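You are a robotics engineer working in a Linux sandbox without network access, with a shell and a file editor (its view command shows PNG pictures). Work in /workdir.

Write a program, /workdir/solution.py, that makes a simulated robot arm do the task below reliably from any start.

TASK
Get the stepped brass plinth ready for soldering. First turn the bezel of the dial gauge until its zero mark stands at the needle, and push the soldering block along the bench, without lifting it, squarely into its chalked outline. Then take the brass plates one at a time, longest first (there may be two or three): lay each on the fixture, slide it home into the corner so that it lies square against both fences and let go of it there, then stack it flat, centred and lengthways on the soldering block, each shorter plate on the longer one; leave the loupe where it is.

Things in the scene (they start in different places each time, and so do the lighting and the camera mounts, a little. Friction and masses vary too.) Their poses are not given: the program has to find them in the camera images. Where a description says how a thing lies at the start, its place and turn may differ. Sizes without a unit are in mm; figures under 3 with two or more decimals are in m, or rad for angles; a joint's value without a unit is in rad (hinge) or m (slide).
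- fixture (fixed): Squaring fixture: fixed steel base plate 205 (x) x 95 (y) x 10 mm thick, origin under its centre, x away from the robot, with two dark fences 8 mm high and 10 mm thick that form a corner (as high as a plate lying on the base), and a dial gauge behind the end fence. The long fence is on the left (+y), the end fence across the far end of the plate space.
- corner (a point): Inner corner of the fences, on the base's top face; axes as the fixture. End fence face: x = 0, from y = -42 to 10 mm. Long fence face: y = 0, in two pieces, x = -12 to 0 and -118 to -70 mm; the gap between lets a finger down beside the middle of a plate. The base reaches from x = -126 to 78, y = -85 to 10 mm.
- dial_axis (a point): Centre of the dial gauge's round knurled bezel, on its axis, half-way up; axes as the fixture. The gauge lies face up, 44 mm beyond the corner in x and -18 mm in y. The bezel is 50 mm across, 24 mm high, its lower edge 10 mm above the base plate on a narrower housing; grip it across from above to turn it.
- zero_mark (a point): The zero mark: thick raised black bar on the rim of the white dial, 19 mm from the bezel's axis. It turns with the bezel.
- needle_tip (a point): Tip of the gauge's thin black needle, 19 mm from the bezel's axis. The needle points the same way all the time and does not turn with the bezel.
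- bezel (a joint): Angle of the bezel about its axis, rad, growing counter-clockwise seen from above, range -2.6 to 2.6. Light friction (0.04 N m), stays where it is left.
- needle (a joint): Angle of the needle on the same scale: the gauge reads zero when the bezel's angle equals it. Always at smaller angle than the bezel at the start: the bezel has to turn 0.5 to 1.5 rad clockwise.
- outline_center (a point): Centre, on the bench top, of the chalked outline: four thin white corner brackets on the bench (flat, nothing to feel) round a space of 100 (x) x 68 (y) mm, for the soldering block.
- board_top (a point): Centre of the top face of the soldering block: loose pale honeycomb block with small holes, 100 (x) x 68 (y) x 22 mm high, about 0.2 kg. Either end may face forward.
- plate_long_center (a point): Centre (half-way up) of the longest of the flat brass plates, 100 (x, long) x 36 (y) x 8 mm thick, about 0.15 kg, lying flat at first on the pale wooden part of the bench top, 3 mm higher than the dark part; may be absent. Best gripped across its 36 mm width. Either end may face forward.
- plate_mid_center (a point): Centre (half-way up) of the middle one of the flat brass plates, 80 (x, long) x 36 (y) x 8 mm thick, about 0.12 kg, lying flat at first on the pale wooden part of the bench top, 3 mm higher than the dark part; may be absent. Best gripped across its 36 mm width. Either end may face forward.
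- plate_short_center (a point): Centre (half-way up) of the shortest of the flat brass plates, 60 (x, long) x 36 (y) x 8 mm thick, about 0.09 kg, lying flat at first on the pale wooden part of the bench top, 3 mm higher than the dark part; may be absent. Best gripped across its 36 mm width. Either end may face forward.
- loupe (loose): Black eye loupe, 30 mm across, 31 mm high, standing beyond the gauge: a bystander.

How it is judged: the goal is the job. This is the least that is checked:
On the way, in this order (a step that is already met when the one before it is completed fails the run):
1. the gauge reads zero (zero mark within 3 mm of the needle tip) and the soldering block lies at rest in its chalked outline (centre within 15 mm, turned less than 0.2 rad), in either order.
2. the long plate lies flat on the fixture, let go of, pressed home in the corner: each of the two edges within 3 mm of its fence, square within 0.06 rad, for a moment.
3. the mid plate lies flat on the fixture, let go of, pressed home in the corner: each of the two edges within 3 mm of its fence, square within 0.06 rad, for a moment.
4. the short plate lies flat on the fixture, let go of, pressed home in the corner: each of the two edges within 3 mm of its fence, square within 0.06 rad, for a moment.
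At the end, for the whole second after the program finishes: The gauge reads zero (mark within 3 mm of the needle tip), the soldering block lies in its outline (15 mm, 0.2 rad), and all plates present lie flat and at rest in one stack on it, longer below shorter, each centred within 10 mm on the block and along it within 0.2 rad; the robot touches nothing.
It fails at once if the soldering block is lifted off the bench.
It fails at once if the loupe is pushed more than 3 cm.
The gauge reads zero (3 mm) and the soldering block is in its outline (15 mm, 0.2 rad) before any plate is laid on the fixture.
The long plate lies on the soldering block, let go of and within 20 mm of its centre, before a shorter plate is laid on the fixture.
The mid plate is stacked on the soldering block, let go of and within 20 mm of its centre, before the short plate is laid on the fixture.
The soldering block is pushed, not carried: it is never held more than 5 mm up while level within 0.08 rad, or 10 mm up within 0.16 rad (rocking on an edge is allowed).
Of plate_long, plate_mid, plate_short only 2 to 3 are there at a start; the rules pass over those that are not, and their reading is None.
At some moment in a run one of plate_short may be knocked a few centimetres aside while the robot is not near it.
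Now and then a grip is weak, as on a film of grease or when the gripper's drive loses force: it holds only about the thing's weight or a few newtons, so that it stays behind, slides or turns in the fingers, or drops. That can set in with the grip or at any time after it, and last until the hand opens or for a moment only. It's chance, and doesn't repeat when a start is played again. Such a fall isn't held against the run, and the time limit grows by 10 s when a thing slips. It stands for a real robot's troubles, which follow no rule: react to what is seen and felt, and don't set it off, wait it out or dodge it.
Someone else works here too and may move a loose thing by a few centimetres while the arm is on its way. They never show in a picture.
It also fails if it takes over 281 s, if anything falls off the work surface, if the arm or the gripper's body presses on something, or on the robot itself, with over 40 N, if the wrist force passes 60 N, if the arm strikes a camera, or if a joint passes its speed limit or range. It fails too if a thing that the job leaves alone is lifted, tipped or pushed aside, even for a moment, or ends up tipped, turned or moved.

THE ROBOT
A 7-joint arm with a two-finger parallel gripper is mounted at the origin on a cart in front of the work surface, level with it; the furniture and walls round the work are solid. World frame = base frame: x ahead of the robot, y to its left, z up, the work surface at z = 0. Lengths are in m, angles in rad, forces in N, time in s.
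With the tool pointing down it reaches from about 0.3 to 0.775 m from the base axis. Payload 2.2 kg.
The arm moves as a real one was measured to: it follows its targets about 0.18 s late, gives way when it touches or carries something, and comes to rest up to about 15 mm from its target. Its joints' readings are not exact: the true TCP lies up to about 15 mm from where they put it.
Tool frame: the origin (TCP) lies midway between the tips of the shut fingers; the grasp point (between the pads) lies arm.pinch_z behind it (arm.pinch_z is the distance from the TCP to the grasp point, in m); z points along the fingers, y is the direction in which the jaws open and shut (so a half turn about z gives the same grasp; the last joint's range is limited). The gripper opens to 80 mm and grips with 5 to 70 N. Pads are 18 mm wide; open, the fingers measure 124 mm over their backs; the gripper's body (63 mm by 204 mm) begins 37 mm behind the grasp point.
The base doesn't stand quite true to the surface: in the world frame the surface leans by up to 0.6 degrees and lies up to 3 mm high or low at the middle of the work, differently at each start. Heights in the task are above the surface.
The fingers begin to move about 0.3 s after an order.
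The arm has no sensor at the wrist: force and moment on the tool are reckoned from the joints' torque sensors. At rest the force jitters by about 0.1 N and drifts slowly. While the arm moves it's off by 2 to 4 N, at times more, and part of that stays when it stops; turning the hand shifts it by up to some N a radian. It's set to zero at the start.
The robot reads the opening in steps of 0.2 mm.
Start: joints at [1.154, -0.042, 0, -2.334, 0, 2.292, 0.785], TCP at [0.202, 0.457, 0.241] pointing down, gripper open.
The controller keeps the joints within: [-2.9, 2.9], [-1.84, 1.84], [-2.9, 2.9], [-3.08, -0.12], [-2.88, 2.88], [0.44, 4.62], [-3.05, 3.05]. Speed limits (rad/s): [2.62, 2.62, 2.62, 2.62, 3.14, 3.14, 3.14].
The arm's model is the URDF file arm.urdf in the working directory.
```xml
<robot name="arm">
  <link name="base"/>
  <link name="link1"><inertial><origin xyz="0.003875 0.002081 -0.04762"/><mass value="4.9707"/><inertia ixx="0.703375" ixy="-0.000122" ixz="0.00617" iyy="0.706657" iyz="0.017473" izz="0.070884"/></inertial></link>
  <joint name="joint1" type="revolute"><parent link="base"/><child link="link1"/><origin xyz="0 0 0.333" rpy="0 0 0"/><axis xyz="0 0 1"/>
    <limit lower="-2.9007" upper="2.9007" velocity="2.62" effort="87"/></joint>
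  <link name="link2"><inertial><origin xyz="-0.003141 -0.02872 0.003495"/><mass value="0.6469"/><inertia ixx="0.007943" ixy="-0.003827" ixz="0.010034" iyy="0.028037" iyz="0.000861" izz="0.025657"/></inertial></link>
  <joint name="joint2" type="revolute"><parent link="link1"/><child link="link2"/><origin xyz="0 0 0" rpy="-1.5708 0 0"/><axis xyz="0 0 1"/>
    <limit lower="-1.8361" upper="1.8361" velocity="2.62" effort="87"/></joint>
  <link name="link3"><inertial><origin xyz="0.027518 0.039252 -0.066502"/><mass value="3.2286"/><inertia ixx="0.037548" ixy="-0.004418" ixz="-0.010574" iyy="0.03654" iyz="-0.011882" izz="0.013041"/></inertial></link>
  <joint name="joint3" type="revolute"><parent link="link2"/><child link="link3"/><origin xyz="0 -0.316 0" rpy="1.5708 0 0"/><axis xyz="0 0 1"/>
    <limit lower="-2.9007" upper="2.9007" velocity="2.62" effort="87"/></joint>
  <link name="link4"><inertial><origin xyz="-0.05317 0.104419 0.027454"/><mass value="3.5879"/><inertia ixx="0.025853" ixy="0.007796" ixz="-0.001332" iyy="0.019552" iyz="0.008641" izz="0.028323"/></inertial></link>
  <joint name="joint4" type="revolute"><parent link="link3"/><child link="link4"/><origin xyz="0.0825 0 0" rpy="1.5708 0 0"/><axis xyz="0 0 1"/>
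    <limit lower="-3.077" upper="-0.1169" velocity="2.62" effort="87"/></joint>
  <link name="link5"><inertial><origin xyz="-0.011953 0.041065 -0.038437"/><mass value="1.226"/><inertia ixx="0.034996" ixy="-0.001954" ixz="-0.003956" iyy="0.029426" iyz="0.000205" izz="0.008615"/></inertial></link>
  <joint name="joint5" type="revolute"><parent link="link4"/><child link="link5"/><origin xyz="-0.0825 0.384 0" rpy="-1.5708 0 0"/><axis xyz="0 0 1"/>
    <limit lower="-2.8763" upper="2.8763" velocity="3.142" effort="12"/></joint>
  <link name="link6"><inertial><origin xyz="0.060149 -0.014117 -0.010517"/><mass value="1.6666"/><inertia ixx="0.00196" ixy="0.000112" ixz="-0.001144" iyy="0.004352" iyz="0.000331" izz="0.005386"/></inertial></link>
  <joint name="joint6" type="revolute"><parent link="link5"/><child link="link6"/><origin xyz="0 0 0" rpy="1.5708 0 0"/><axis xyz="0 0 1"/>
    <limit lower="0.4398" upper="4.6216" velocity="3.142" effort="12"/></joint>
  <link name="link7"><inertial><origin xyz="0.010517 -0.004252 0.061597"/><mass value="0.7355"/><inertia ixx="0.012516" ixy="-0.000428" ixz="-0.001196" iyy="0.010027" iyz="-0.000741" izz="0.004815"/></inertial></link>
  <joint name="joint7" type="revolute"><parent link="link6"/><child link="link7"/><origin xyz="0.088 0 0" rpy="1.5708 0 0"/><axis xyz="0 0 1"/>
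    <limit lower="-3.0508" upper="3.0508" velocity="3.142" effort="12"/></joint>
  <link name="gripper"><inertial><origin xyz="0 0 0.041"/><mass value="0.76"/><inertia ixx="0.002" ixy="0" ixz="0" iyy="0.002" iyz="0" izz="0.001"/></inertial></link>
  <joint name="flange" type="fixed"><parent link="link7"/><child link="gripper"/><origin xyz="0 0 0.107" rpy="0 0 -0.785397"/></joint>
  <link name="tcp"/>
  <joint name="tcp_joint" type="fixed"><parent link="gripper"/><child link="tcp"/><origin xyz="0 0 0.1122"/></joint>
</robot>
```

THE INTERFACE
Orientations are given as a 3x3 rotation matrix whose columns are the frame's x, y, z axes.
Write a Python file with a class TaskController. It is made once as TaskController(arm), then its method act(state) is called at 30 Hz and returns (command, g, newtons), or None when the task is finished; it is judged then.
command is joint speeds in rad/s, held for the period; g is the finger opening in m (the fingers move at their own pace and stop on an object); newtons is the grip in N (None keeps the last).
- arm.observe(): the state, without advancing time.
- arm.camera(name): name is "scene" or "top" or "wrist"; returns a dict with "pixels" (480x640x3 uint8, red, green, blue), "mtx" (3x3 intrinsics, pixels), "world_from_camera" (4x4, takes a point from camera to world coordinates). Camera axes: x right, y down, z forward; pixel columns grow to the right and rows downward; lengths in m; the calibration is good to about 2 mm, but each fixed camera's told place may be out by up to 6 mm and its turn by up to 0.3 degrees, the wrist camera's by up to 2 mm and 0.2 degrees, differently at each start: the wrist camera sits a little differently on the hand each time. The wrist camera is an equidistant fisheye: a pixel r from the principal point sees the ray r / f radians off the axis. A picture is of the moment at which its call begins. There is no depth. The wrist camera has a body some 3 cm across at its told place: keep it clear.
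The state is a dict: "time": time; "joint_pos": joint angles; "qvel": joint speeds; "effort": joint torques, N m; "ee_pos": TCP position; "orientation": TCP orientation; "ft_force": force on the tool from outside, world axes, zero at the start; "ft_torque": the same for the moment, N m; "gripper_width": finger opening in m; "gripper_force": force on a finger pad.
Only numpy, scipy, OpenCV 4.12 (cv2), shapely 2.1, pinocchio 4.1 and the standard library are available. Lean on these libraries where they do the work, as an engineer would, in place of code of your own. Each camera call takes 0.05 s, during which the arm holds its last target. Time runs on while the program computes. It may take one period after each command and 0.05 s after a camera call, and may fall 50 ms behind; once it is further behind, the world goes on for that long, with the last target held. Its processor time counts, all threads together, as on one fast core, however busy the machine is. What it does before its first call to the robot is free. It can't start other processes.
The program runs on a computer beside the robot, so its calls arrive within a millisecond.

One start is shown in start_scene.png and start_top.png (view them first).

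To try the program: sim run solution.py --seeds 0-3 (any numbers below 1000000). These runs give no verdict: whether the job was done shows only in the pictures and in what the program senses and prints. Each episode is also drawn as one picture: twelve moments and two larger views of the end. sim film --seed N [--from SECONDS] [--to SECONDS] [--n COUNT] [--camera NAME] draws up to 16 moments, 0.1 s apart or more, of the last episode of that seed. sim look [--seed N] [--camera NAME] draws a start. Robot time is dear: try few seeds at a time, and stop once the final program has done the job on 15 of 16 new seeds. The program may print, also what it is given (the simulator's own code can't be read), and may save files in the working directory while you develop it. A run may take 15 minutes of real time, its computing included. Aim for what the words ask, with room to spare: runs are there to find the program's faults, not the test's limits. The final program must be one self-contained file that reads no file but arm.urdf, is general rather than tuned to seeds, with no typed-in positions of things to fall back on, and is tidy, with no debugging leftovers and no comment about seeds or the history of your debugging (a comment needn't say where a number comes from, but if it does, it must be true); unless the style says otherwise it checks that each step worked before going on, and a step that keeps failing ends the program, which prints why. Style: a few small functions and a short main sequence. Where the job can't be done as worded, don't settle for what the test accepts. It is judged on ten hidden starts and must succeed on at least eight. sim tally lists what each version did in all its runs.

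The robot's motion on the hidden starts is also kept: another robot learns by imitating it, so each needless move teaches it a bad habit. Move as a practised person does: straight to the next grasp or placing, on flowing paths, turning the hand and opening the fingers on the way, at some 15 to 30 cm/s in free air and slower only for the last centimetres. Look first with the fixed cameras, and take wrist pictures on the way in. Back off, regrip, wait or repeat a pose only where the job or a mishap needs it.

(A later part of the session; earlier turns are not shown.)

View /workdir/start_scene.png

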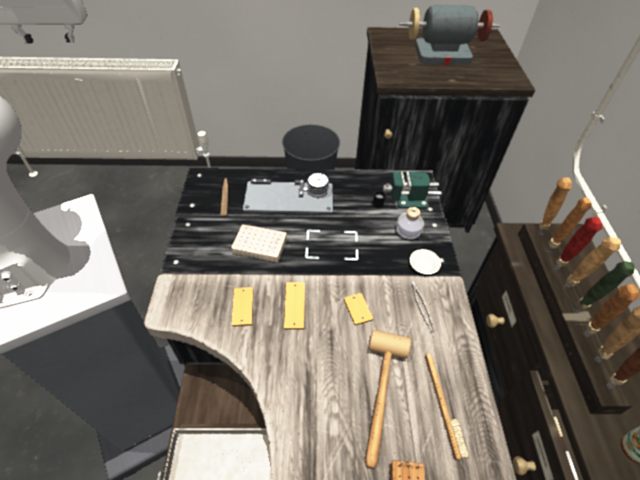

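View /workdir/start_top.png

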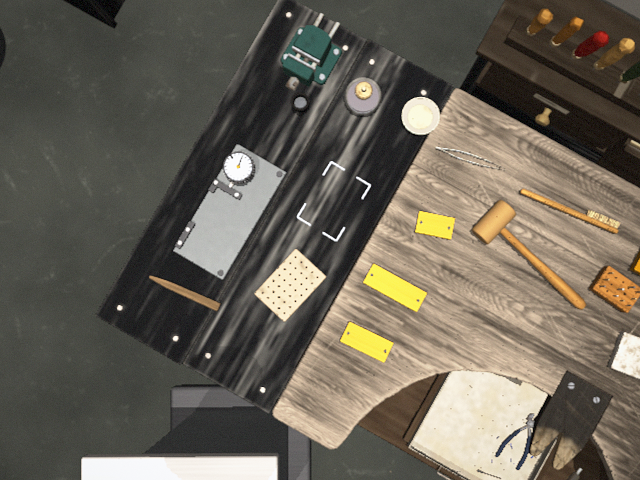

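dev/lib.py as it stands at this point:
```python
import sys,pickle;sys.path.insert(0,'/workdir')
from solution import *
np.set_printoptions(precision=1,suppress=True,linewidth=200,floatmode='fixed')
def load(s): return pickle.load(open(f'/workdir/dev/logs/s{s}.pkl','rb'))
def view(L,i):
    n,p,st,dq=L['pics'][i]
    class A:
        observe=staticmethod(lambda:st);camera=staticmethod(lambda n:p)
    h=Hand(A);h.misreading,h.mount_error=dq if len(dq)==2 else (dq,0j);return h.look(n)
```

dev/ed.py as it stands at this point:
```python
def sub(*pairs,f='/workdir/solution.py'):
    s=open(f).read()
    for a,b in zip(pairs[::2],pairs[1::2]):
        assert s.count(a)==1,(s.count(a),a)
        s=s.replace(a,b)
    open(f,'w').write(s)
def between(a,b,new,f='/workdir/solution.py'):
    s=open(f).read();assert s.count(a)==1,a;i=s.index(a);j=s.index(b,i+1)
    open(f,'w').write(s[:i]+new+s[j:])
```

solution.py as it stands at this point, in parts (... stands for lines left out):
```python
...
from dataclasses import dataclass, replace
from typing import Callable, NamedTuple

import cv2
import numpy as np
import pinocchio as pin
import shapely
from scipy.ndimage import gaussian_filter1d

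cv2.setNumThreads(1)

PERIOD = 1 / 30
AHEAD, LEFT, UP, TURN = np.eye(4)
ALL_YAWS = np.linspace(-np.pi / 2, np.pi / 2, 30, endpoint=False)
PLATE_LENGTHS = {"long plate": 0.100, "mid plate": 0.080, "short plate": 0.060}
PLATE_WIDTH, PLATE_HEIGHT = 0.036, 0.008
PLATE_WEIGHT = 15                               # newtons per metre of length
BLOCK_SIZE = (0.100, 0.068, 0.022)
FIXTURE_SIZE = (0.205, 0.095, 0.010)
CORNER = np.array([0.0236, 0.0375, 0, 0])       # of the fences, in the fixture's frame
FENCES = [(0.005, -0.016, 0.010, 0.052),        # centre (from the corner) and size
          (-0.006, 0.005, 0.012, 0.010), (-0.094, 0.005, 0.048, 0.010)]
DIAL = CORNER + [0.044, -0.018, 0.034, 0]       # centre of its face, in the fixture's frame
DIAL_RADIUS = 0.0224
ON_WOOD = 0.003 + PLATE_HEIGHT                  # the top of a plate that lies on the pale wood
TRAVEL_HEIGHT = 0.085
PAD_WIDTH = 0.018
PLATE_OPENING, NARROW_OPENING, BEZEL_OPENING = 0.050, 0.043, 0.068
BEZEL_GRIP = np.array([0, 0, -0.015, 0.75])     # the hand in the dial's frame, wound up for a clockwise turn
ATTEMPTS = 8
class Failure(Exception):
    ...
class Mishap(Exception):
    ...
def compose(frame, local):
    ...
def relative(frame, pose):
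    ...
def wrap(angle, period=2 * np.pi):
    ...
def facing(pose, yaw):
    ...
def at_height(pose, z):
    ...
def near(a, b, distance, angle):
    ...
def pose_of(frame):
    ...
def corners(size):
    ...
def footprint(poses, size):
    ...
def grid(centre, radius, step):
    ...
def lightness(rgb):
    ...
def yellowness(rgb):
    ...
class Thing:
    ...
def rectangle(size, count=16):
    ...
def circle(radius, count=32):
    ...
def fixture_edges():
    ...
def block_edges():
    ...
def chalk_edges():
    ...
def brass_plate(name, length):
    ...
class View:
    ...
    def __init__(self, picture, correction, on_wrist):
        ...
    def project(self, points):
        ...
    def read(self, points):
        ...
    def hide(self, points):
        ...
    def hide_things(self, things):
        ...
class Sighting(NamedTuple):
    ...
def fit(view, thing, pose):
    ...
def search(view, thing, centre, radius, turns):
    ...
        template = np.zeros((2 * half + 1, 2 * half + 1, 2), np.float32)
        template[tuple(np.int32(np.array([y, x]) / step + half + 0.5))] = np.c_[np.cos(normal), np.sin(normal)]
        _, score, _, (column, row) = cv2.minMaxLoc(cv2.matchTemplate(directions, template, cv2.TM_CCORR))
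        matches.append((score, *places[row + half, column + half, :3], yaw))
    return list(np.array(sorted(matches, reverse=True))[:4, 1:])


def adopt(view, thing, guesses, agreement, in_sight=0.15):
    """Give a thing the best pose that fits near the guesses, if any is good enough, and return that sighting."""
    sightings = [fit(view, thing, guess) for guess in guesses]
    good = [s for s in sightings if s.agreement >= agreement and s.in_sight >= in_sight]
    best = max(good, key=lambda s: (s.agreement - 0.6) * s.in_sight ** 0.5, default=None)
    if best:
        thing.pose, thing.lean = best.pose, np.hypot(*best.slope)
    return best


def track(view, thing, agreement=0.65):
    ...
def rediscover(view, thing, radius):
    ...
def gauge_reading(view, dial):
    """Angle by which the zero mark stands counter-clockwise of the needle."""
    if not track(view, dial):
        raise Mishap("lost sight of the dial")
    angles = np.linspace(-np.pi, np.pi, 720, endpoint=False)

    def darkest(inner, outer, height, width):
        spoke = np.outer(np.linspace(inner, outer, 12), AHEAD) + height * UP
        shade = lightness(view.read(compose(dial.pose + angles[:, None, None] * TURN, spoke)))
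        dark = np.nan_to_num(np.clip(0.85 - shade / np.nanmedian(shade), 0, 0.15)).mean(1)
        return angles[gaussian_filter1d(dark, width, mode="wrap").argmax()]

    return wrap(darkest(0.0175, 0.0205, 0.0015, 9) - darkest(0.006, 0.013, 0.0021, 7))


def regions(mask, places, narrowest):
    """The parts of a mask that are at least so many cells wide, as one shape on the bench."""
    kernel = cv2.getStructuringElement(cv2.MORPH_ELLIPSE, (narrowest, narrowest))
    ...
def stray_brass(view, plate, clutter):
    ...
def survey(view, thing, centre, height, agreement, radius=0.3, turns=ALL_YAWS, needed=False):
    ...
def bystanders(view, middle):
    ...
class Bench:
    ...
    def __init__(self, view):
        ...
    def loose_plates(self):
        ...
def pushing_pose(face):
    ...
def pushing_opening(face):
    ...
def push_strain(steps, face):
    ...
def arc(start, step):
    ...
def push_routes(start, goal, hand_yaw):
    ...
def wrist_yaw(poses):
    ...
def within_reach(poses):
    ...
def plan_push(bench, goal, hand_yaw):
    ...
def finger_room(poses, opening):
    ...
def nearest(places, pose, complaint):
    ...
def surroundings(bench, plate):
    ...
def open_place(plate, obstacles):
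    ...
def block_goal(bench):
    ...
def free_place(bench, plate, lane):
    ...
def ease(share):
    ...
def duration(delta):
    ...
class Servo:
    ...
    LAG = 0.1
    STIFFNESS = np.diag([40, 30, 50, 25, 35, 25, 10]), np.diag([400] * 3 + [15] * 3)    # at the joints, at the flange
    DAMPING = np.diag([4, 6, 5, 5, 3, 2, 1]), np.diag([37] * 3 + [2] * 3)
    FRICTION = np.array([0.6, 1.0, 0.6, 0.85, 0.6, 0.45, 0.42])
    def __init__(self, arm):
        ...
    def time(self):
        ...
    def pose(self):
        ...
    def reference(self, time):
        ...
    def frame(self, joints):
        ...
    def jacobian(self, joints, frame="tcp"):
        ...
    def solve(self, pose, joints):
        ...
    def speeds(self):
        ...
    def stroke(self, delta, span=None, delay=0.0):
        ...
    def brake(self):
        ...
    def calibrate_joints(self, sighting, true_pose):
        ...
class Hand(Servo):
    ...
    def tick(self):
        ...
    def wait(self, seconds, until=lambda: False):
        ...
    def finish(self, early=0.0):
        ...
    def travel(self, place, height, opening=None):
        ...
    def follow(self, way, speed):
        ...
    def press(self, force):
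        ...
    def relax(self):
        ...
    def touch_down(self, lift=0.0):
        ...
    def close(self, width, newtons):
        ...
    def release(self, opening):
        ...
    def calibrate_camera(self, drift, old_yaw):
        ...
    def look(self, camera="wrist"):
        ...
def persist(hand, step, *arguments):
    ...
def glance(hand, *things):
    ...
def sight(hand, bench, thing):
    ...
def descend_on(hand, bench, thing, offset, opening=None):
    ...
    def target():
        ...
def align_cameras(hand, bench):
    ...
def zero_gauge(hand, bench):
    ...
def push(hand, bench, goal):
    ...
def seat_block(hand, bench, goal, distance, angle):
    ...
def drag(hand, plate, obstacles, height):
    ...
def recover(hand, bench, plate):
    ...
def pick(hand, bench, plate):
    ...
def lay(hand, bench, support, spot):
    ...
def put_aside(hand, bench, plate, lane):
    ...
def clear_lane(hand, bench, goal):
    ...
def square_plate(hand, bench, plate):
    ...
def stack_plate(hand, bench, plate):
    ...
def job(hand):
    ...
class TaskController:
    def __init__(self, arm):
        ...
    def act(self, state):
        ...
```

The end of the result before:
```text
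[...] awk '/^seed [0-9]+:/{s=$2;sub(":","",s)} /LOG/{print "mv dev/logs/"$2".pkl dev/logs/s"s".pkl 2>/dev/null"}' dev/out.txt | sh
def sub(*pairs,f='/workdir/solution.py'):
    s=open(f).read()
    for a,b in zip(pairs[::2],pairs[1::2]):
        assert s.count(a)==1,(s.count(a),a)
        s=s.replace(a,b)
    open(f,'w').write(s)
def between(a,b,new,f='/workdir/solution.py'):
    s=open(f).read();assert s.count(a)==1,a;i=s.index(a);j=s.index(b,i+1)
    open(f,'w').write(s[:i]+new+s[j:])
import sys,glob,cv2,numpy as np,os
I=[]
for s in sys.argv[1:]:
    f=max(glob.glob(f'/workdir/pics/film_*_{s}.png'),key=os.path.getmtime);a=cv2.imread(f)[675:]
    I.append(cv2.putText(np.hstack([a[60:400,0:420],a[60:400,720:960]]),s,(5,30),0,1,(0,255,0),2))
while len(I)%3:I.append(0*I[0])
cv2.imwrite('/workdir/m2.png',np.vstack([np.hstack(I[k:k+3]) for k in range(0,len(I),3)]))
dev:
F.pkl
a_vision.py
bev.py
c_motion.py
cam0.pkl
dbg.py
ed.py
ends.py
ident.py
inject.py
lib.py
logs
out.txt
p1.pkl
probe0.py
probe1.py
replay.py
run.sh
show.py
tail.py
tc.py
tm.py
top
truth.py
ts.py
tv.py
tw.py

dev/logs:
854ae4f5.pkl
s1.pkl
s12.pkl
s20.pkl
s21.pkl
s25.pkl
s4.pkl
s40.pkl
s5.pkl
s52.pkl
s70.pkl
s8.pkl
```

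```bash
cd /workdir/dev; cat > tg.py <<'E'
from lib import *
from scipy.ndimage import grey_closing
def new(view,dial,strips):
    angles = np.linspace(-np.pi, np.pi, 720, endpoint=False)
    def darkest(inner, outer, height, width):
        spoke = np.outer(np.linspace(inner, outer, 12), AHEAD) + height * UP
        shade = lightness(view.read(compose(dial.pose + angles[:, None, None] * TURN, spoke)))
        old = np.nan_to_num(np.clip(0.85 - shade / np.nanmedian(shade), 0, 0.15)).mean(1)
        around = grey_closing(np.nan_to_num(shade,nan=np.nanmedian(shade)), (8*width, 1), mode="wrap")
        dark = np.nan_to_num(np.clip(0.85 - shade / around, 0, 0.15)).mean(1)
        g=gaussian_filter1d(dark, width, mode="wrap");k=g.argmax()
        sec=np.roll(g,-k)[45:-45].max()
        strips.append(np.nan_to_num(shade.T)*85)
        return angles[k],angles[gaussian_filter1d(old, width, mode="wrap").argmax()],g[k],sec
    return darkest(0.0175, 0.0205, 0.0015, 9),darkest(0.006, 0.013, 0.0021, 7)
S=[]
for s in (25,1,4,5,8,12,20,21,40,52,70):
    L=load(s)
    for e in L['ev']:
        if e[1]=='see' and e[4]=='dial' and e[5]:
            try:v=view(L,e[2])
            except Exception as x: print(s,x);continue
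            d=Thing('dial',(.05,.05,.024),circle(DIAL_RADIUS),pose=e[6][0]);st=[]
            m,n=new(v,d,st);S.append(np.vstack([np.hstack(st),np.zeros((3,1440))]))
            print(s,e[2],'new %.3f old %.3f'%(wrap(m[0]-n[0]),wrap(m[1]-n[1])),'mark %.3f/%.3f needle %.3f/%.3f'%(m[2],m[3],n[2],n[3]))
cv2.imwrite('../m.png',np.vstack(S))
E
cd ..; python3 dev/tg.py 2>&1 || true; mv ../m.png m.png 2>/dev/null; ls -la m.png
```

```text
[ WARN:0@0.788] global loadsave.cpp:1063 imwrite_ Unsupported depth image for selected encoder is fallbacked to CV_8U.
[ WARN:0@0.789] global loadsave.cpp:1117 imwrite_ imwrite_('../m.png'): can't open file for writing: permission denied
25 2 new 1.126 old 1.126 mark 0.096/0.029 needle 0.106/0.000
25 3 new 0.000 old 0.000 mark 0.107/0.084 needle 0.119/0.022
25 4 new 1.859 old 1.859 mark 0.109/0.107 needle 0.120/0.030
25 5 new 1.868 old 1.868 mark 0.110/0.107 needle 0.120/0.031
25 6 new -1.876 old -1.876 mark 0.115/0.037 needle 0.135/0.000
25 7 new -1.841 old -1.841 mark 0.114/0.052 needle 0.135/0.000
25 8 new -1.850 old -1.850 mark 0.114/0.054 needle 0.136/0.000
25 9 new 1.641 old -3.142 mark 0.019/0.017 needle 0.012/0.000
25 10 new -1.824 old 0.576 mark 0.019/0.018 needle 0.000/0.000
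25 11 new -1.824 old 0.576 mark 0.020/0.017 needle 0.000/0.000
25 12 new -0.532 old -0.532 mark 0.113/0.031 needle 0.115/0.001
25 13 new -0.532 old -0.532 mark 0.113/0.033 needle 0.114/0.001
25 14 new -0.532 old -0.532 mark 0.113/0.033 needle 0.115/0.001
25 15 new 0.000 old 0.000 mark 0.116/0.011 needle 0.134/0.000
25 16 new 0.009 old 0.009 mark 0.116/0.015 needle 0.133/0.000
1 2 new 1.065 old 1.073 mark 0.049/0.004 needle 0.027/0.000
1 3 new -0.009 old -0.009 mark 0.108/0.016 needle 0.123/0.000
1 4 new -0.009 old -0.009 mark 0.107/0.022 needle 0.124/0.000
4 2 new 0.873 old 0.873 mark 0.093/0.028 needle 0.087/0.000
4 3 new 0.009 old 0.009 mark 0.108/0.015 needle 0.118/0.000
4 4 new 0.009 old 0.009 mark 0.108/0.016 needle 0.119/0.000
5 2 new 1.169 old 1.169 mark 0.096/0.032 needle 0.107/0.000
5 3 new 0.009 old 0.009 mark 0.109/0.016 needle 0.121/0.000
5 4 new 0.009 old 0.009 mark 0.109/0.020 needle 0.122/0.000
8 2 new 0.742 old 0.742 mark 0.091/0.019 needle 0.102/0.000
8 3 new -0.009 old -0.009 mark 0.109/0.016 needle 0.120/0.000
8 4 new 0.000 old 0.000 mark 0.109/0.017 needle 0.121/0.000
12 2 new 0.951 old 0.951 mark 0.097/0.031 needle 0.106/0.000
12 3 new 0.017 old 0.017 mark 0.107/0.019 needle 0.121/0.000
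12 4 new 0.017 old 0.017 mark 0.108/0.021 needle 0.121/0.000
20 2 new 0.846 old 0.846 mark 0.092/0.024 needle 0.087/0.012
20 3 new -0.009 old -0.009 mark 0.110/0.027 needle 0.103/0.000
20 4 new 0.009 old 0.000 mark 0.110/0.017 needle 0.103/0.000
21 2 new 1.126 old 1.126 mark 0.092/0.023 needle 0.100/0.000
21 3 new 0.009 old 0.009 mark 0.110/0.039 needle 0.124/0.000
21 4 new 0.009 old 0.009 mark 0.111/0.021 needle 0.126/0.000
40 2 new 1.091 old 1.091 mark 0.029/0.001 needle 0.082/0.000
40 3 new -0.017 old -0.017 mark 0.112/0.014 needle 0.125/0.000
40 4 new -0.026 old -0.026 mark 0.113/0.015 needle 0.125/0.000
52 2 new 1.187 old 1.187 mark 0.062/0.004 needle 0.041/0.000
52 3 new 0.026 old 0.026 mark 0.109/0.017 needle 0.120/0.000
52 4 new 0.026 old 0.026 mark 0.109/0.016 needle 0.122/0.000
70 2 new 0.829 old 0.829 mark 0.092/0.021 needle 0.076/0.000
70 3 new 0.009 old 0.009 mark 0.109/0.015 needle 0.122/0.000
70 4 new 0.000 old 0.000 mark 0.109/0.015 needle 0.123/0.000
-rw-r--r-- 1 agent agent 5657080 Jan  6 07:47 m.png
```

```bash
cd /workdir; sed -i "s#'../m.png',np.vstack(S)#'/workdir/m2.png',np.uint8(np.vstack(S).clip(0,255))#" dev/tg.py; python3 dev/tg.py >/dev/null; python3 dev/show.py 25 p 2 3 4 6 9 10
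```

View /workdir/m2.png

View /workdir/m.png

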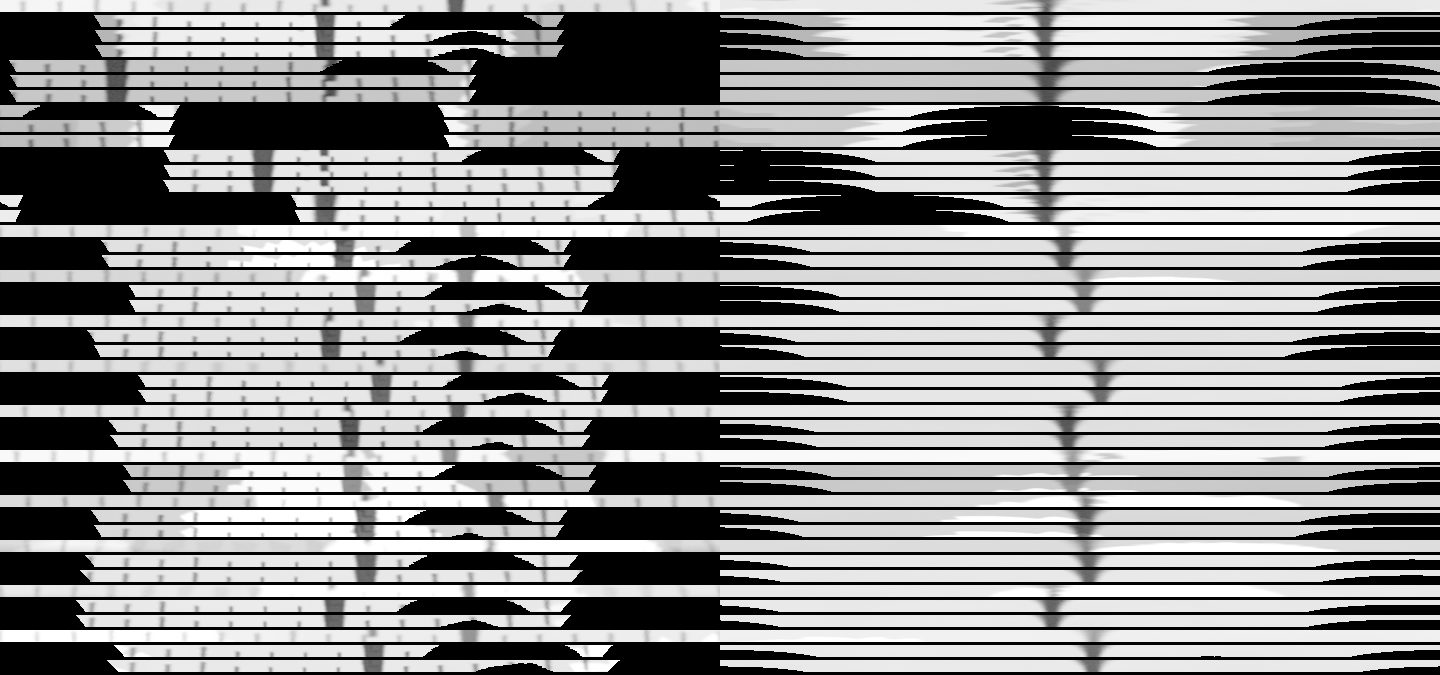

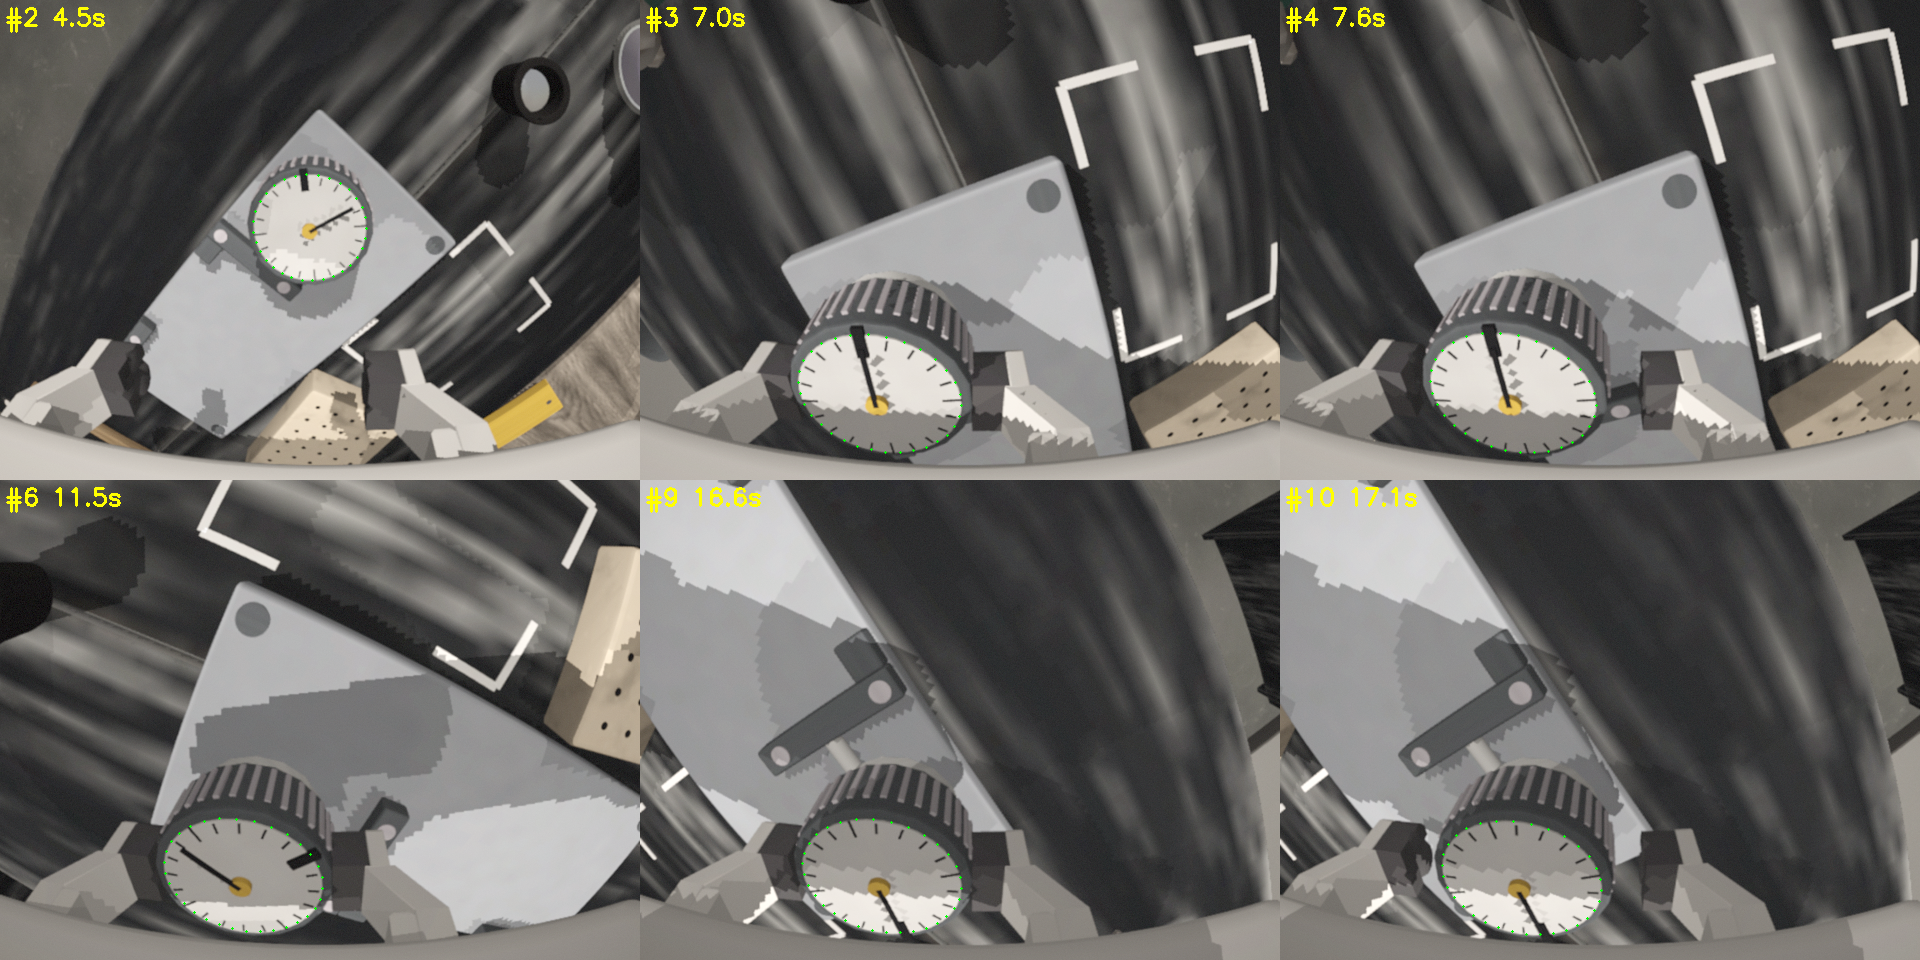

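```bash
cd /workdir; sed -i 's/np.nan_to_num(shade,nan=np.nanmedian(shade)), (8\*width, 1)/np.nan_to_num(shade), (6*width, 1)/; s/np.clip(0.85 - shade \/ around, 0, 0.15)/np.clip(0.88 - shade \/ around, 0, 0.3)/' dev/tg.py; python3 dev/tg.py; python3 dev/show.py 40 p 2 3 4
```

View /workdir/m.png

```text
25 2 new 1.126 old 1.126 mark 0.185/0.050 needle 0.178/0.000
25 3 new 0.000 old 0.000 mark 0.209/0.018 needle 0.226/0.013
25 4 new 0.009 old 1.859 mark 0.210/0.031 needle 0.229/0.013
25 5 new 0.000 old 1.868 mark 0.210/0.030 needle 0.229/0.015
25 6 new -1.876 old -1.876 mark 0.226/0.028 needle 0.258/0.000
25 7 new -1.841 old -1.841 mark 0.223/0.094 needle 0.260/0.000
25 8 new -1.850 old -1.850 mark 0.224/0.096 needle 0.260/0.000
25 9 new 1.641 old -3.142 mark 0.027/0.027 needle 0.022/0.000
25 10 new -1.824 old 0.576 mark 0.027/0.027 needle 0.000/0.000
25 11 new -1.824 old 0.576 mark 0.028/0.026 needle 0.000/0.000
25 12 new -0.532 old -0.532 mark 0.221/0.056 needle 0.209/0.003
25 13 new -0.532 old -0.532 mark 0.222/0.059 needle 0.209/0.003
25 14 new -0.541 old -0.532 mark 0.221/0.059 needle 0.210/0.003
25 15 new 0.000 old 0.000 mark 0.226/0.015 needle 0.252/0.000
25 16 new 0.009 old 0.009 mark 0.226/0.022 needle 0.251/0.000
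1 2 new 1.073 old 1.073 mark 0.068/0.008 needle 0.045/0.000
1 3 new -0.009 old -0.009 mark 0.210/0.023 needle 0.236/0.000
1 4 new -0.009 old -0.009 mark 0.210/0.028 needle 0.238/0.000
4 2 new 0.873 old 0.873 mark 0.167/0.045 needle 0.116/0.000
4 3 new 0.009 old 0.009 mark 0.211/0.020 needle 0.214/0.000
4 4 new 0.009 old 0.009 mark 0.209/0.022 needle 0.218/0.000
5 2 new 1.169 old 1.169 mark 0.182/0.054 needle 0.189/0.000
5 3 new 0.009 old 0.009 mark 0.212/0.022 needle 0.232/0.000
5 4 new 0.009 old 0.009 mark 0.213/0.028 needle 0.233/0.000
8 2 new 0.742 old 0.742 mark 0.170/0.033 needle 0.177/0.000
8 3 new -0.009 old -0.009 mark 0.214/0.022 needle 0.229/0.000
8 4 new 0.000 old 0.000 mark 0.212/0.023 needle 0.230/0.000
12 2 new 0.951 old 0.951 mark 0.186/0.053 needle 0.186/0.000
12 3 new 0.017 old 0.017 mark 0.210/0.026 needle 0.231/0.000
12 4 new 0.017 old 0.017 mark 0.211/0.029 needle 0.231/0.000
20 2 new 0.846 old 0.846 mark 0.163/0.037 needle 0.116/0.010
20 3 new -0.009 old -0.009 mark 0.201/0.020 needle 0.140/0.000
20 4 new 0.009 old 0.000 mark 0.201/0.024 needle 0.140/0.000
21 2 new 1.126 old 1.126 mark 0.172/0.038 needle 0.162/0.000
21 3 new 0.009 old 0.009 mark 0.215/0.027 needle 0.237/0.001
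21 4 new 0.009 old 0.009 mark 0.218/0.028 needle 0.243/0.001
40 2 new 1.091 old 1.091 mark 0.041/0.002 needle 0.111/0.000
40 3 new -0.017 old -0.017 mark 0.219/0.020 needle 0.237/0.000
40 4 new -0.026 old -0.026 mark 0.220/0.021 needle 0.238/0.000
52 2 new 1.178 old 1.187 mark 0.092/0.006 needle 0.057/0.000
52 3 new 0.026 old 0.026 mark 0.213/0.024 needle 0.229/0.000
52 4 new 0.026 old 0.026 mark 0.213/0.022 needle 0.232/0.000
70 2 new 0.829 old 0.829 mark 0.145/0.030 needle 0.096/0.000
70 3 new 0.009 old 0.009 mark 0.213/0.020 needle 0.231/0.000
70 4 new 0.000 old 0.000 mark 0.213/0.017 needle 0.234/0.000
```

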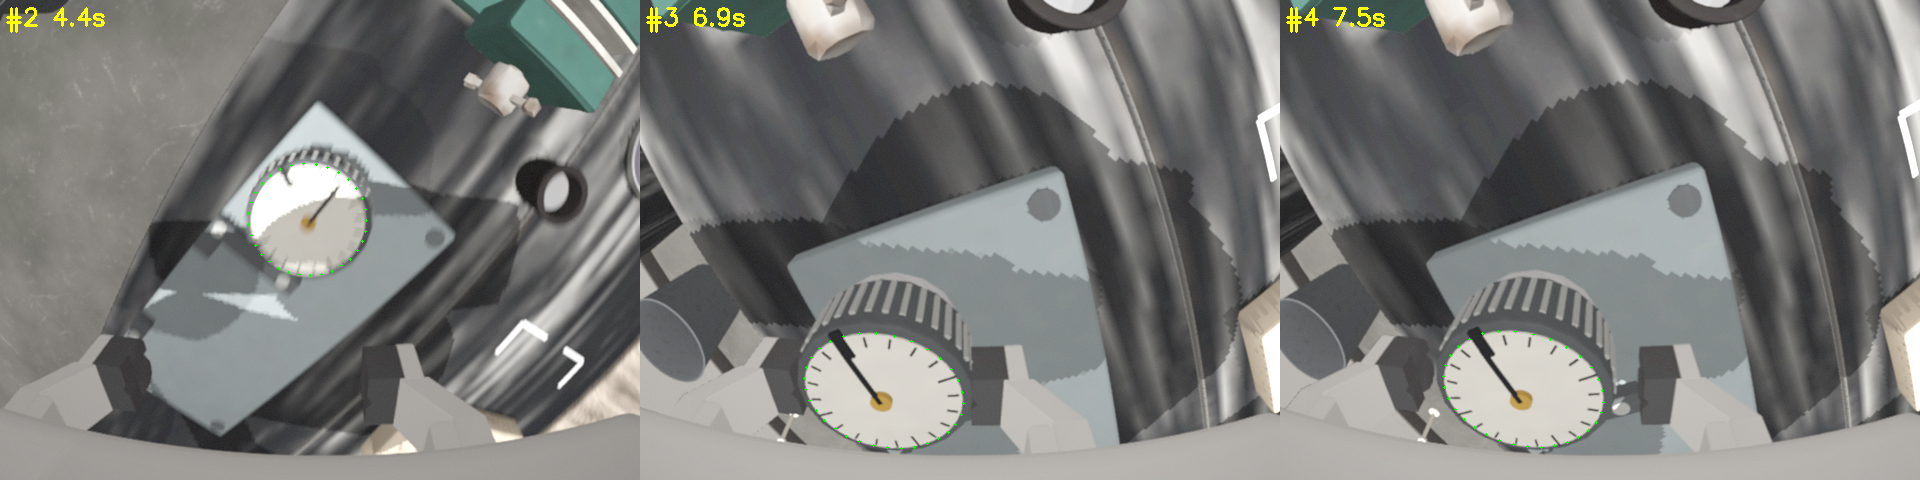

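```bash
cd /workdir/dev; python3 - <<'E'
from ed import *
sub('import gaussian_filter1d','import gaussian_filter1d, grey_closing',
'''    def darkest(inner, outer, height, width):
''','''    def dark_bar(inner, outer, height, width):
''',
'''        dark = np.nan_to_num(np.clip(0.85 - shade / np.nanmedian(shade), 0, 0.15)).mean(1)
        return angles[gaussian_filter1d(dark, width, mode="wrap").argmax()]
''','''        blank = grey_closing(np.nan_to_num(shade), (6 * width, 1), mode="wrap")     # shadows stay, narrow bars go
        dark = gaussian_filter1d(np.nan_to_num(np.clip(0.88 - shade / blank, 0, 0.3)).mean(1), width, mode="wrap")
        if dark.max() < 0.03:
            raise Mishap("cannot read the gauge")
        return angles[dark.argmax()]
''',
'wrap(darkest(0.0175, 0.0205, 0.0015, 9) - darkest(','wrap(dark_bar(0.0175, 0.0205, 0.0015, 9) - dark_bar(',
'agreement, in_sight=0.15)','agreement, in_sight=0.12)')
E
cat > tb.py <<'E'
from lib import *
A=Thing('b',BLOCK_SIZE,block_edges());B=replace(A,skirt=np.repeat([np.nan,0],[80,56]))
for s in (25,40,8,12,20,21,52,70):
    L=load(s);P={}
    for e in L['ev']:
        if e[1]=='see' and 'plate' in e[4] and e[5]:P[e[4]]=replace(brass_plate(e[4],PLATE_LENGTHS[e[4]]),pose=e[6][0])
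        if e[1]=='see' and e[4]=='soldering block' and e[3]=='W' and e[7] is not None and e[8]<=2:
            v=view(L,e[2]);v.hide_things(P.values());r=[]
            for T in (A,B):
                T.pose=e[7].copy();r.append(adopt(v,T,[T.pose,*search(v,T,T.pose,.02,[0])],0,0))
            # wrong-pose agreement
            w=max((fit(v,B,r[1].pose+d) for d in np.random.default_rng(0).uniform(-1,1,(60,4))*[.02,.02,0,.1]),key=lambda q:q.agreement*(np.hypot(*(q.pose-r[1].pose)[:2])>.004))
            print(s,e[2],'logged %.2f old %.2f/%.2f new %.2f/%.2f wrong %.2f'%(e[6][2],*r[0][2:],*r[1][2:],w.agreement),(r[1].pose-r[0].pose)*1e3,(r[1].pose-e[7])*1e3)
E
cd ..; python3 dev/tb.py
```

```text
25 18 logged 0.96 old 0.96/1.00 new 0.96/1.00 wrong 0.72 [0.0 0.0 0.0 0.0] [-2.9  2.7 -0.0 -3.8]
25 19 logged 1.00 old 1.00/0.85 new 1.00/0.85 wrong 0.81 [0.0 0.0 0.0 0.0] [-0.5  0.3  0.1 -1.3]
25 20 logged 1.00 old 1.00/0.66 new 1.00/0.66 wrong 0.79 [0.0 0.0 0.0 0.0] [0.9 0.5 1.7 2.4]
25 27 logged 0.73 old 0.73/0.58 new 0.92/0.43 wrong 0.96 [-0.1  0.1 -0.1  0.4] [ 0.6 -0.3 -1.4 -1.3]
25 28 logged 0.65 old 0.65/0.46 new 0.93/0.33 wrong 1.00 [ 0.0 -0.0 -0.1  0.2] [-0.3 -0.1  0.1  0.7]
25 29 logged 0.69 old 0.69/0.48 new 0.93/0.33 wrong 0.96 [-0.3  0.2 -0.4  1.3] [-0.5  0.1 -0.3  0.8]
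25 30 logged 0.71 old 0.71/0.46 new 0.88/0.31 wrong 0.97 [-0.3  0.2  0.1 -0.8] [-0.2  0.1  0.1  0.2]
25 38 logged 0.89 old 0.64/0.77 new 0.67/0.72 wrong 0.63 [ 0.0  0.0  0.0 -0.4] [ 0.0  0.3 -0.4 -0.8]
25 39 logged 0.88 old 0.88/0.43 new 0.94/0.38 wrong 0.96 [-0.3  0.2 -0.2  0.4] [-0.3 -0.2  0.4 -0.6]
40 6 logged 0.82 old 0.82/1.00 new 0.78/0.85 wrong 0.47 [-0.1  0.1 -0.1  0.6] [-4.8  3.9  1.8  3.6]
40 7 logged 0.90 old 0.90/1.00 new 0.90/1.00 wrong 0.59 [0.0 0.0 0.0 0.0] [ 0.0  0.9 -1.3 -4.0]
40 8 logged 0.98 old 0.98/0.83 new 0.97/0.70 wrong 0.71 [-0.4 -0.3 -0.2  1.9] [-1.5 -1.2  3.0  0.6]
40 10 logged 0.96 old 0.96/1.00 new 0.96/1.00 wrong 0.62 [0.0 0.0 0.0 0.0] [ 6.5 -3.3 -2.3  2.8]
40 11 logged 0.96 old 0.96/1.00 new 0.96/1.00 wrong 0.62 [0.0 0.0 0.0 0.0] [ 0.2 -0.2 -0.9  1.0]
40 12 logged 1.00 old 1.00/0.81 new 0.54/0.68 wrong 0.67 [ 1.4  0.3 -1.2 -6.4] [ 4.8  0.4  5.7 -4.8]
40 22 logged 0.65 old 0.65/0.48 new 0.73/0.33 wrong 0.82 [ 0.2 -0.1  0.9  6.5] [-2.4  2.6  0.1  6.9]
40 23 logged 0.72 old 0.72/0.42 new 0.86/0.27 wrong 1.00 [ 0.1 -0.1 -0.1  0.3] [-2.2  3.7 -0.3 -3.6]
40 24 logged 0.71 old 0.71/0.41 new 0.86/0.26 wrong 1.00 [-0.0 -0.0 -0.0  0.5] [-0.3  0.3 -1.2  1.8]
40 35 logged 0.71 old 0.49/0.63 new 0.46/0.59 wrong 0.51 [-0.1 -0.0 -0.3  0.7] [ 0.3 -1.5  1.7  5.9]
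40 36 logged 0.91 old 0.88/0.38 new 0.93/0.33 wrong 0.97 [-0.1  0.0 -0.0  0.8] [-0.5  1.5 -2.0 -5.3]
8 5 logged 0.85 old 0.85/1.00 new 0.85/1.00 wrong 0.56 [0.0 0.0 0.0 0.0] [ 8.3 13.4  0.2 -1.8]
8 6 logged 1.00 old 1.00/0.85 new 1.00/0.85 wrong 0.81 [0.0 0.0 0.0 0.0] [ 0.2  0.8 -1.4 -2.3]
8 7 logged 1.00 old 1.00/0.67 new 1.00/0.67 wrong 0.79 [0.0 0.0 0.0 0.0] [0.5 0.2 2.1 1.2]
8 8 logged 0.93 old 0.93/1.00 new 0.93/1.00 wrong 0.60 [0.0 0.0 0.0 0.0] [ 0.5 -4.2 -1.1 -2.7]
8 9 logged 1.00 old 1.00/1.00 new 1.00/1.00 wrong 0.62 [0.0 0.0 0.0 0.0] [-0.2 -0.2 -0.5  1.8]
8 10 logged 1.00 old 1.00/0.86 new 1.00/0.71 wrong 0.71 [ 0.2  0.3 -0.1 -1.5] [-0.5 -0.2  2.3  0.4]
8 16 logged 0.76 old 0.76/0.62 new 0.72/0.47 wrong 0.68 [-0.3 -0.1 -0.2 12.3] [ 0.3  3.1 -0.5 17.1]
8 17 logged 0.95 old 0.95/0.46 new 0.88/0.31 wrong 0.97 [-0.6  0.3 -0.9  0.7] [-0.5  1.1 -0.5 -6.0]
8 24 logged 0.70 old 0.52/0.80 new 0.50/0.75 wrong 0.47 [ 0.0 -0.0  0.0  1.0] [ 0.1 -1.0  0.1  9.3]
8 25 logged 0.97 old 0.64/0.72 new 0.61/0.68 wrong 0.60 [-0.4  0.2 -0.4  0.3] [-0.7  1.1 -1.4 -7.4]
8 33 logged 0.66 old 0.57/0.71 new 0.60/0.66 wrong 0.52 [-0.2  0.0 -0.1  4.7] [-0.1 -0.7  0.5 11.4]
8 34 logged 0.89 old 0.75/0.61 new 0.70/0.57 wrong 0.66 [-0.2  0.1 -0.1  1.5] [-0.4  0.8 -0.9 -4.8]
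12 8 logged 0.93 old 0.93/1.00 new 0.91/0.85 wrong 0.67 [ 0.1 -0.1  0.2  0.8] [ 0.7 -0.8 -1.0  7.5]
12 9 logged 0.99 old 0.99/1.00 new 0.99/1.00 wrong 0.62 [0.0 0.0 0.0 0.0] [ 0.0  0.0 -0.1  0.9]
12 10 logged 1.00 old 1.00/0.92 new 1.00/0.92 wrong 0.63 [ 0.0  0.0 -0.0  0.2] [-1.5 -0.3  1.6 -0.6]
12 16 logged 0.82 old 0.82/0.60 new 0.77/0.46 wrong 0.77 [-0.6  0.1 -0.7  3.2] [ 0.7  1.1 -1.0  7.2]
12 17 logged 0.94 old 0.94/0.48 new 1.00/0.33 wrong 1.00 [-0.4  0.2 -0.3  1.4] [-0.2  0.4 -0.1 -2.8]
12 24 logged 0.85 old 0.62/0.80 new 0.60/0.74 wrong 0.56 [-0.3  0.1 -0.3  2.2] [-0.5 -0.1 -0.8  3.0]
12 25 logged 0.97 old 0.62/0.71 new 0.61/0.66 wrong 0.58 [-0.4  0.2 -0.3  0.6] [-0.4  0.5 -0.1  0.3]
12 33 logged 0.81 old 0.62/0.74 new 0.63/0.69 wrong 0.57 [-0.3  0.2 -0.3 -0.3] [-0.4 -0.0 -0.7  0.1]
12 34 logged 0.97 old 0.78/0.66 new 0.75/0.62 wrong 0.72 [-0.4  0.2 -0.1  0.9] [-0.5  0.4 -0.4  1.8]
20 6 logged 0.95 old 0.95/1.00 new 0.97/0.85 wrong 0.59 [-0.1  0.0 -0.1 -0.7] [-1.0  2.2 -1.4  7.1]
20 7 logged 1.00 old 1.00/1.00 new 1.00/1.00 wrong 0.65 [0.0 0.0 0.0 0.0] [-0.1  0.2 -0.3 -0.1]
20 8 logged 0.96 old 0.96/0.85 new 0.96/0.85 wrong 0.64 [0.0 0.0 0.0 0.0] [-1.0 -0.4  1.8 -1.6]
20 10 logged 1.00 old 1.00/0.85 new 1.00/0.85 wrong 0.81 [0.0 0.0 0.0 0.0] [ 1.3  0.9 -1.3  1.7]
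20 11 logged 1.00 old 1.00/0.84 new 1.00/0.84 wrong 0.80 [0.0 0.0 0.0 0.0] [ 0.1 -0.2  0.0 -0.2]
20 12 logged 0.98 old 0.98/0.64 new 0.98/0.64 wrong 0.77 [0.0 0.0 0.0 0.0] [-0.9  1.3  1.5 -2.5]
20 23 logged 0.89 old 0.89/0.52 new 0.80/0.38 wrong 0.89 [-0.5  0.2 -0.5  5.4] [-1.5 -0.0  0.0  4.3]
20 24 logged 1.00 old 1.00/0.44 new 0.93/0.29 wrong 1.00 [-0.6  0.3 -0.6  5.8] [-0.9  0.2 -0.4  5.8]
20 32 logged 0.87 old 0.62/0.74 new 0.60/0.69 wrong 0.57 [-0.3  0.1 -0.3  1.4] [-0.1  0.3 -0.7  2.7]
20 33 logged 1.00 old 1.00/0.43 new 0.96/0.38 wrong 1.00 [-0.3  0.2 -0.4  1.8] [-0.7  0.2 -0.2 -0.4]
20 41 logged 0.93 old 0.76/0.68 new 0.74/0.62 wrong 0.69 [-0.2  0.1 -0.3  0.6] [-0.0  0.2 -0.3  0.7]
20 42 logged 0.96 old 0.96/0.42 new 0.96/0.37 wrong 0.95 [-0.4  0.2 -0.3  2.4] [-0.7  0.1 -0.2  6.1]
21 8 logged 0.95 old 0.95/1.00 new 0.95/1.00 wrong 0.72 [0.0 0.0 0.0 0.0] [ 0.7 -3.4  1.2  1.7]
21 9 logged 0.99 old 0.99/1.00 new 0.99/1.00 wrong 0.62 [0.0 0.0 0.0 0.0] [-0.3  0.3 -0.2  1.2]
21 10 logged 0.98 old 0.98/0.90 new 0.98/0.90 wrong 0.67 [0.0 0.0 0.0 0.0] [ 0.0 -1.1  0.1 -1.0]
21 11 logged 1.00 old 1.00/0.87 new 1.00/0.87 wrong 0.81 [0.0 0.0 0.0 0.0] [ 0.8 -1.0 -1.4  1.5]
21 12 logged 1.00 old 1.00/0.84 new 1.00/0.84 wrong 0.80 [0.0 0.0 0.0 0.0] [-0.2  0.0 -0.1 -1.0]
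21 13 logged 1.00 old 1.00/0.64 new 1.00/0.64 wrong 0.82 [0.0 0.0 0.0 0.0] [-0.3 -0.2  2.5 -0.5]
21 19 logged 0.80 old 0.80/0.59 new 0.80/0.44 wrong 0.74 [-0.3  0.1 -0.4  0.3] [-0.1  0.2 -1.6 -0.2]
21 20 logged 0.98 old 0.98/0.48 new 1.00/0.33 wrong 1.00 [-0.7  0.3 -0.8  2.4] [-0.3  0.5  0.5 -0.0]
21 27 logged 0.91 old 0.64/0.79 new 0.64/0.74 wrong 0.58 [-0.2  0.1 -0.3 -0.3] [-0.6 -0.0 -1.4  1.3]
21 28 logged 1.00 old 0.62/0.71 new 0.63/0.66 wrong 0.62 [-0.4  0.2 -0.1  1.7] [-0.3  0.4  0.1 -0.5]
21 36 logged 0.81 old 0.65/0.73 new 0.66/0.67 wrong 0.61 [-0.3  0.1 -0.3 -1.5] [-0.3 -0.0 -0.5  2.1]
21 37 logged 0.95 old 0.74/0.66 new 0.75/0.62 wrong 0.72 [-0.3  0.2 -0.3  1.9] [-0.2  0.3  0.2 -0.3]
52 6 logged 0.35 old 0.35/0.86 new 0.35/0.86 wrong 0.85 [0.0 0.0 0.0 0.0] [-11.5 -13.6  -3.0   2.0]
52 8 logged 0.91 old 0.91/0.85 new 0.91/0.85 wrong 0.71 [0.0 0.0 0.0 0.0] [-0.0  0.0 -0.5 -2.0]
52 9 logged 0.99 old 0.99/0.85 new 0.99/0.85 wrong 0.83 [0.0 0.0 0.0 0.0] [-0.0  1.0 -1.6  1.2]
52 10 logged 1.00 old 1.00/0.70 new 1.00/0.70 wrong 0.81 [0.0 0.0 0.0 0.0] [ 0.4 -1.1 -0.1  0.1]
52 17 logged 0.83 old 0.83/0.57 new 0.78/0.43 wrong 0.87 [-0.1  0.0 -0.1  1.4] [-1.1 -2.8  1.4 -0.5]
52 18 logged 0.85 old 0.85/0.54 new 0.79/0.38 wrong 0.88 [-0.5  0.2 -0.2  2.8] [-0.6  0.9 -1.2  0.0]
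52 26 logged 0.80 old 0.63/0.84 new 0.54/0.69 wrong 0.56 [-0.1  0.0  0.0  0.0] [ 0.1 -0.8  1.0  1.7]
52 27 logged 0.87 old 0.59/0.85 new 0.55/0.71 wrong 0.58 [-0.4  0.2 -0.2  1.7] [-0.7  1.1 -1.8 -1.0]
70 6 logged 1.00 old 1.00/1.00 new 1.00/0.85 wrong 0.59 [-0.1  0.1 -0.1 -0.3] [-1.0 -1.5 -4.8  4.3]
70 7 logged 1.00 old 1.00/1.00 new 1.00/1.00 wrong 0.64 [0.0 0.0 0.0 0.0] [0.2 0.5 0.5 0.7]
70 8 logged 0.96 old 0.96/0.92 new 0.96/0.92 wrong 0.63 [-0.0 -0.0  0.0 -0.0] [-3.0 -1.8  2.6 -0.4]
70 15 logged 0.91 old 0.91/0.57 new 0.91/0.42 wrong 0.91 [-0.5  0.3 -0.8  6.3] [ 3.0  1.2 -1.6  5.7]
70 16 logged 0.96 old 0.96/0.50 new 0.94/0.35 wrong 1.00 [-0.5  0.3 -0.6  2.3] [-0.5  0.4 -1.2 -2.5]
70 24 logged 0.86 old 0.59/0.74 new 0.56/0.70 wrong 0.59 [-0.2  0.1 -0.2  1.0] [-0.7  0.1 -0.5  6.3]
70 25 logged 0.97 old 0.69/0.71 new 0.68/0.66 wrong 0.66 [-0.4  0.3 -0.3  2.2] [-0.3  0.4 -1.0  1.6]
70 33 logged 0.86 old 0.69/0.71 new 0.67/0.67 wrong 0.63 [-0.3  0.2 -0.3  0.6] [-0.4  0.0  0.2  1.5]
70 34 logged 0.97 old 0.84/0.54 new 0.83/0.49 wrong 0.72 [-0.4  0.3 -0.4  4.3] [-0.2  0.5 -0.7 -1.9]
```

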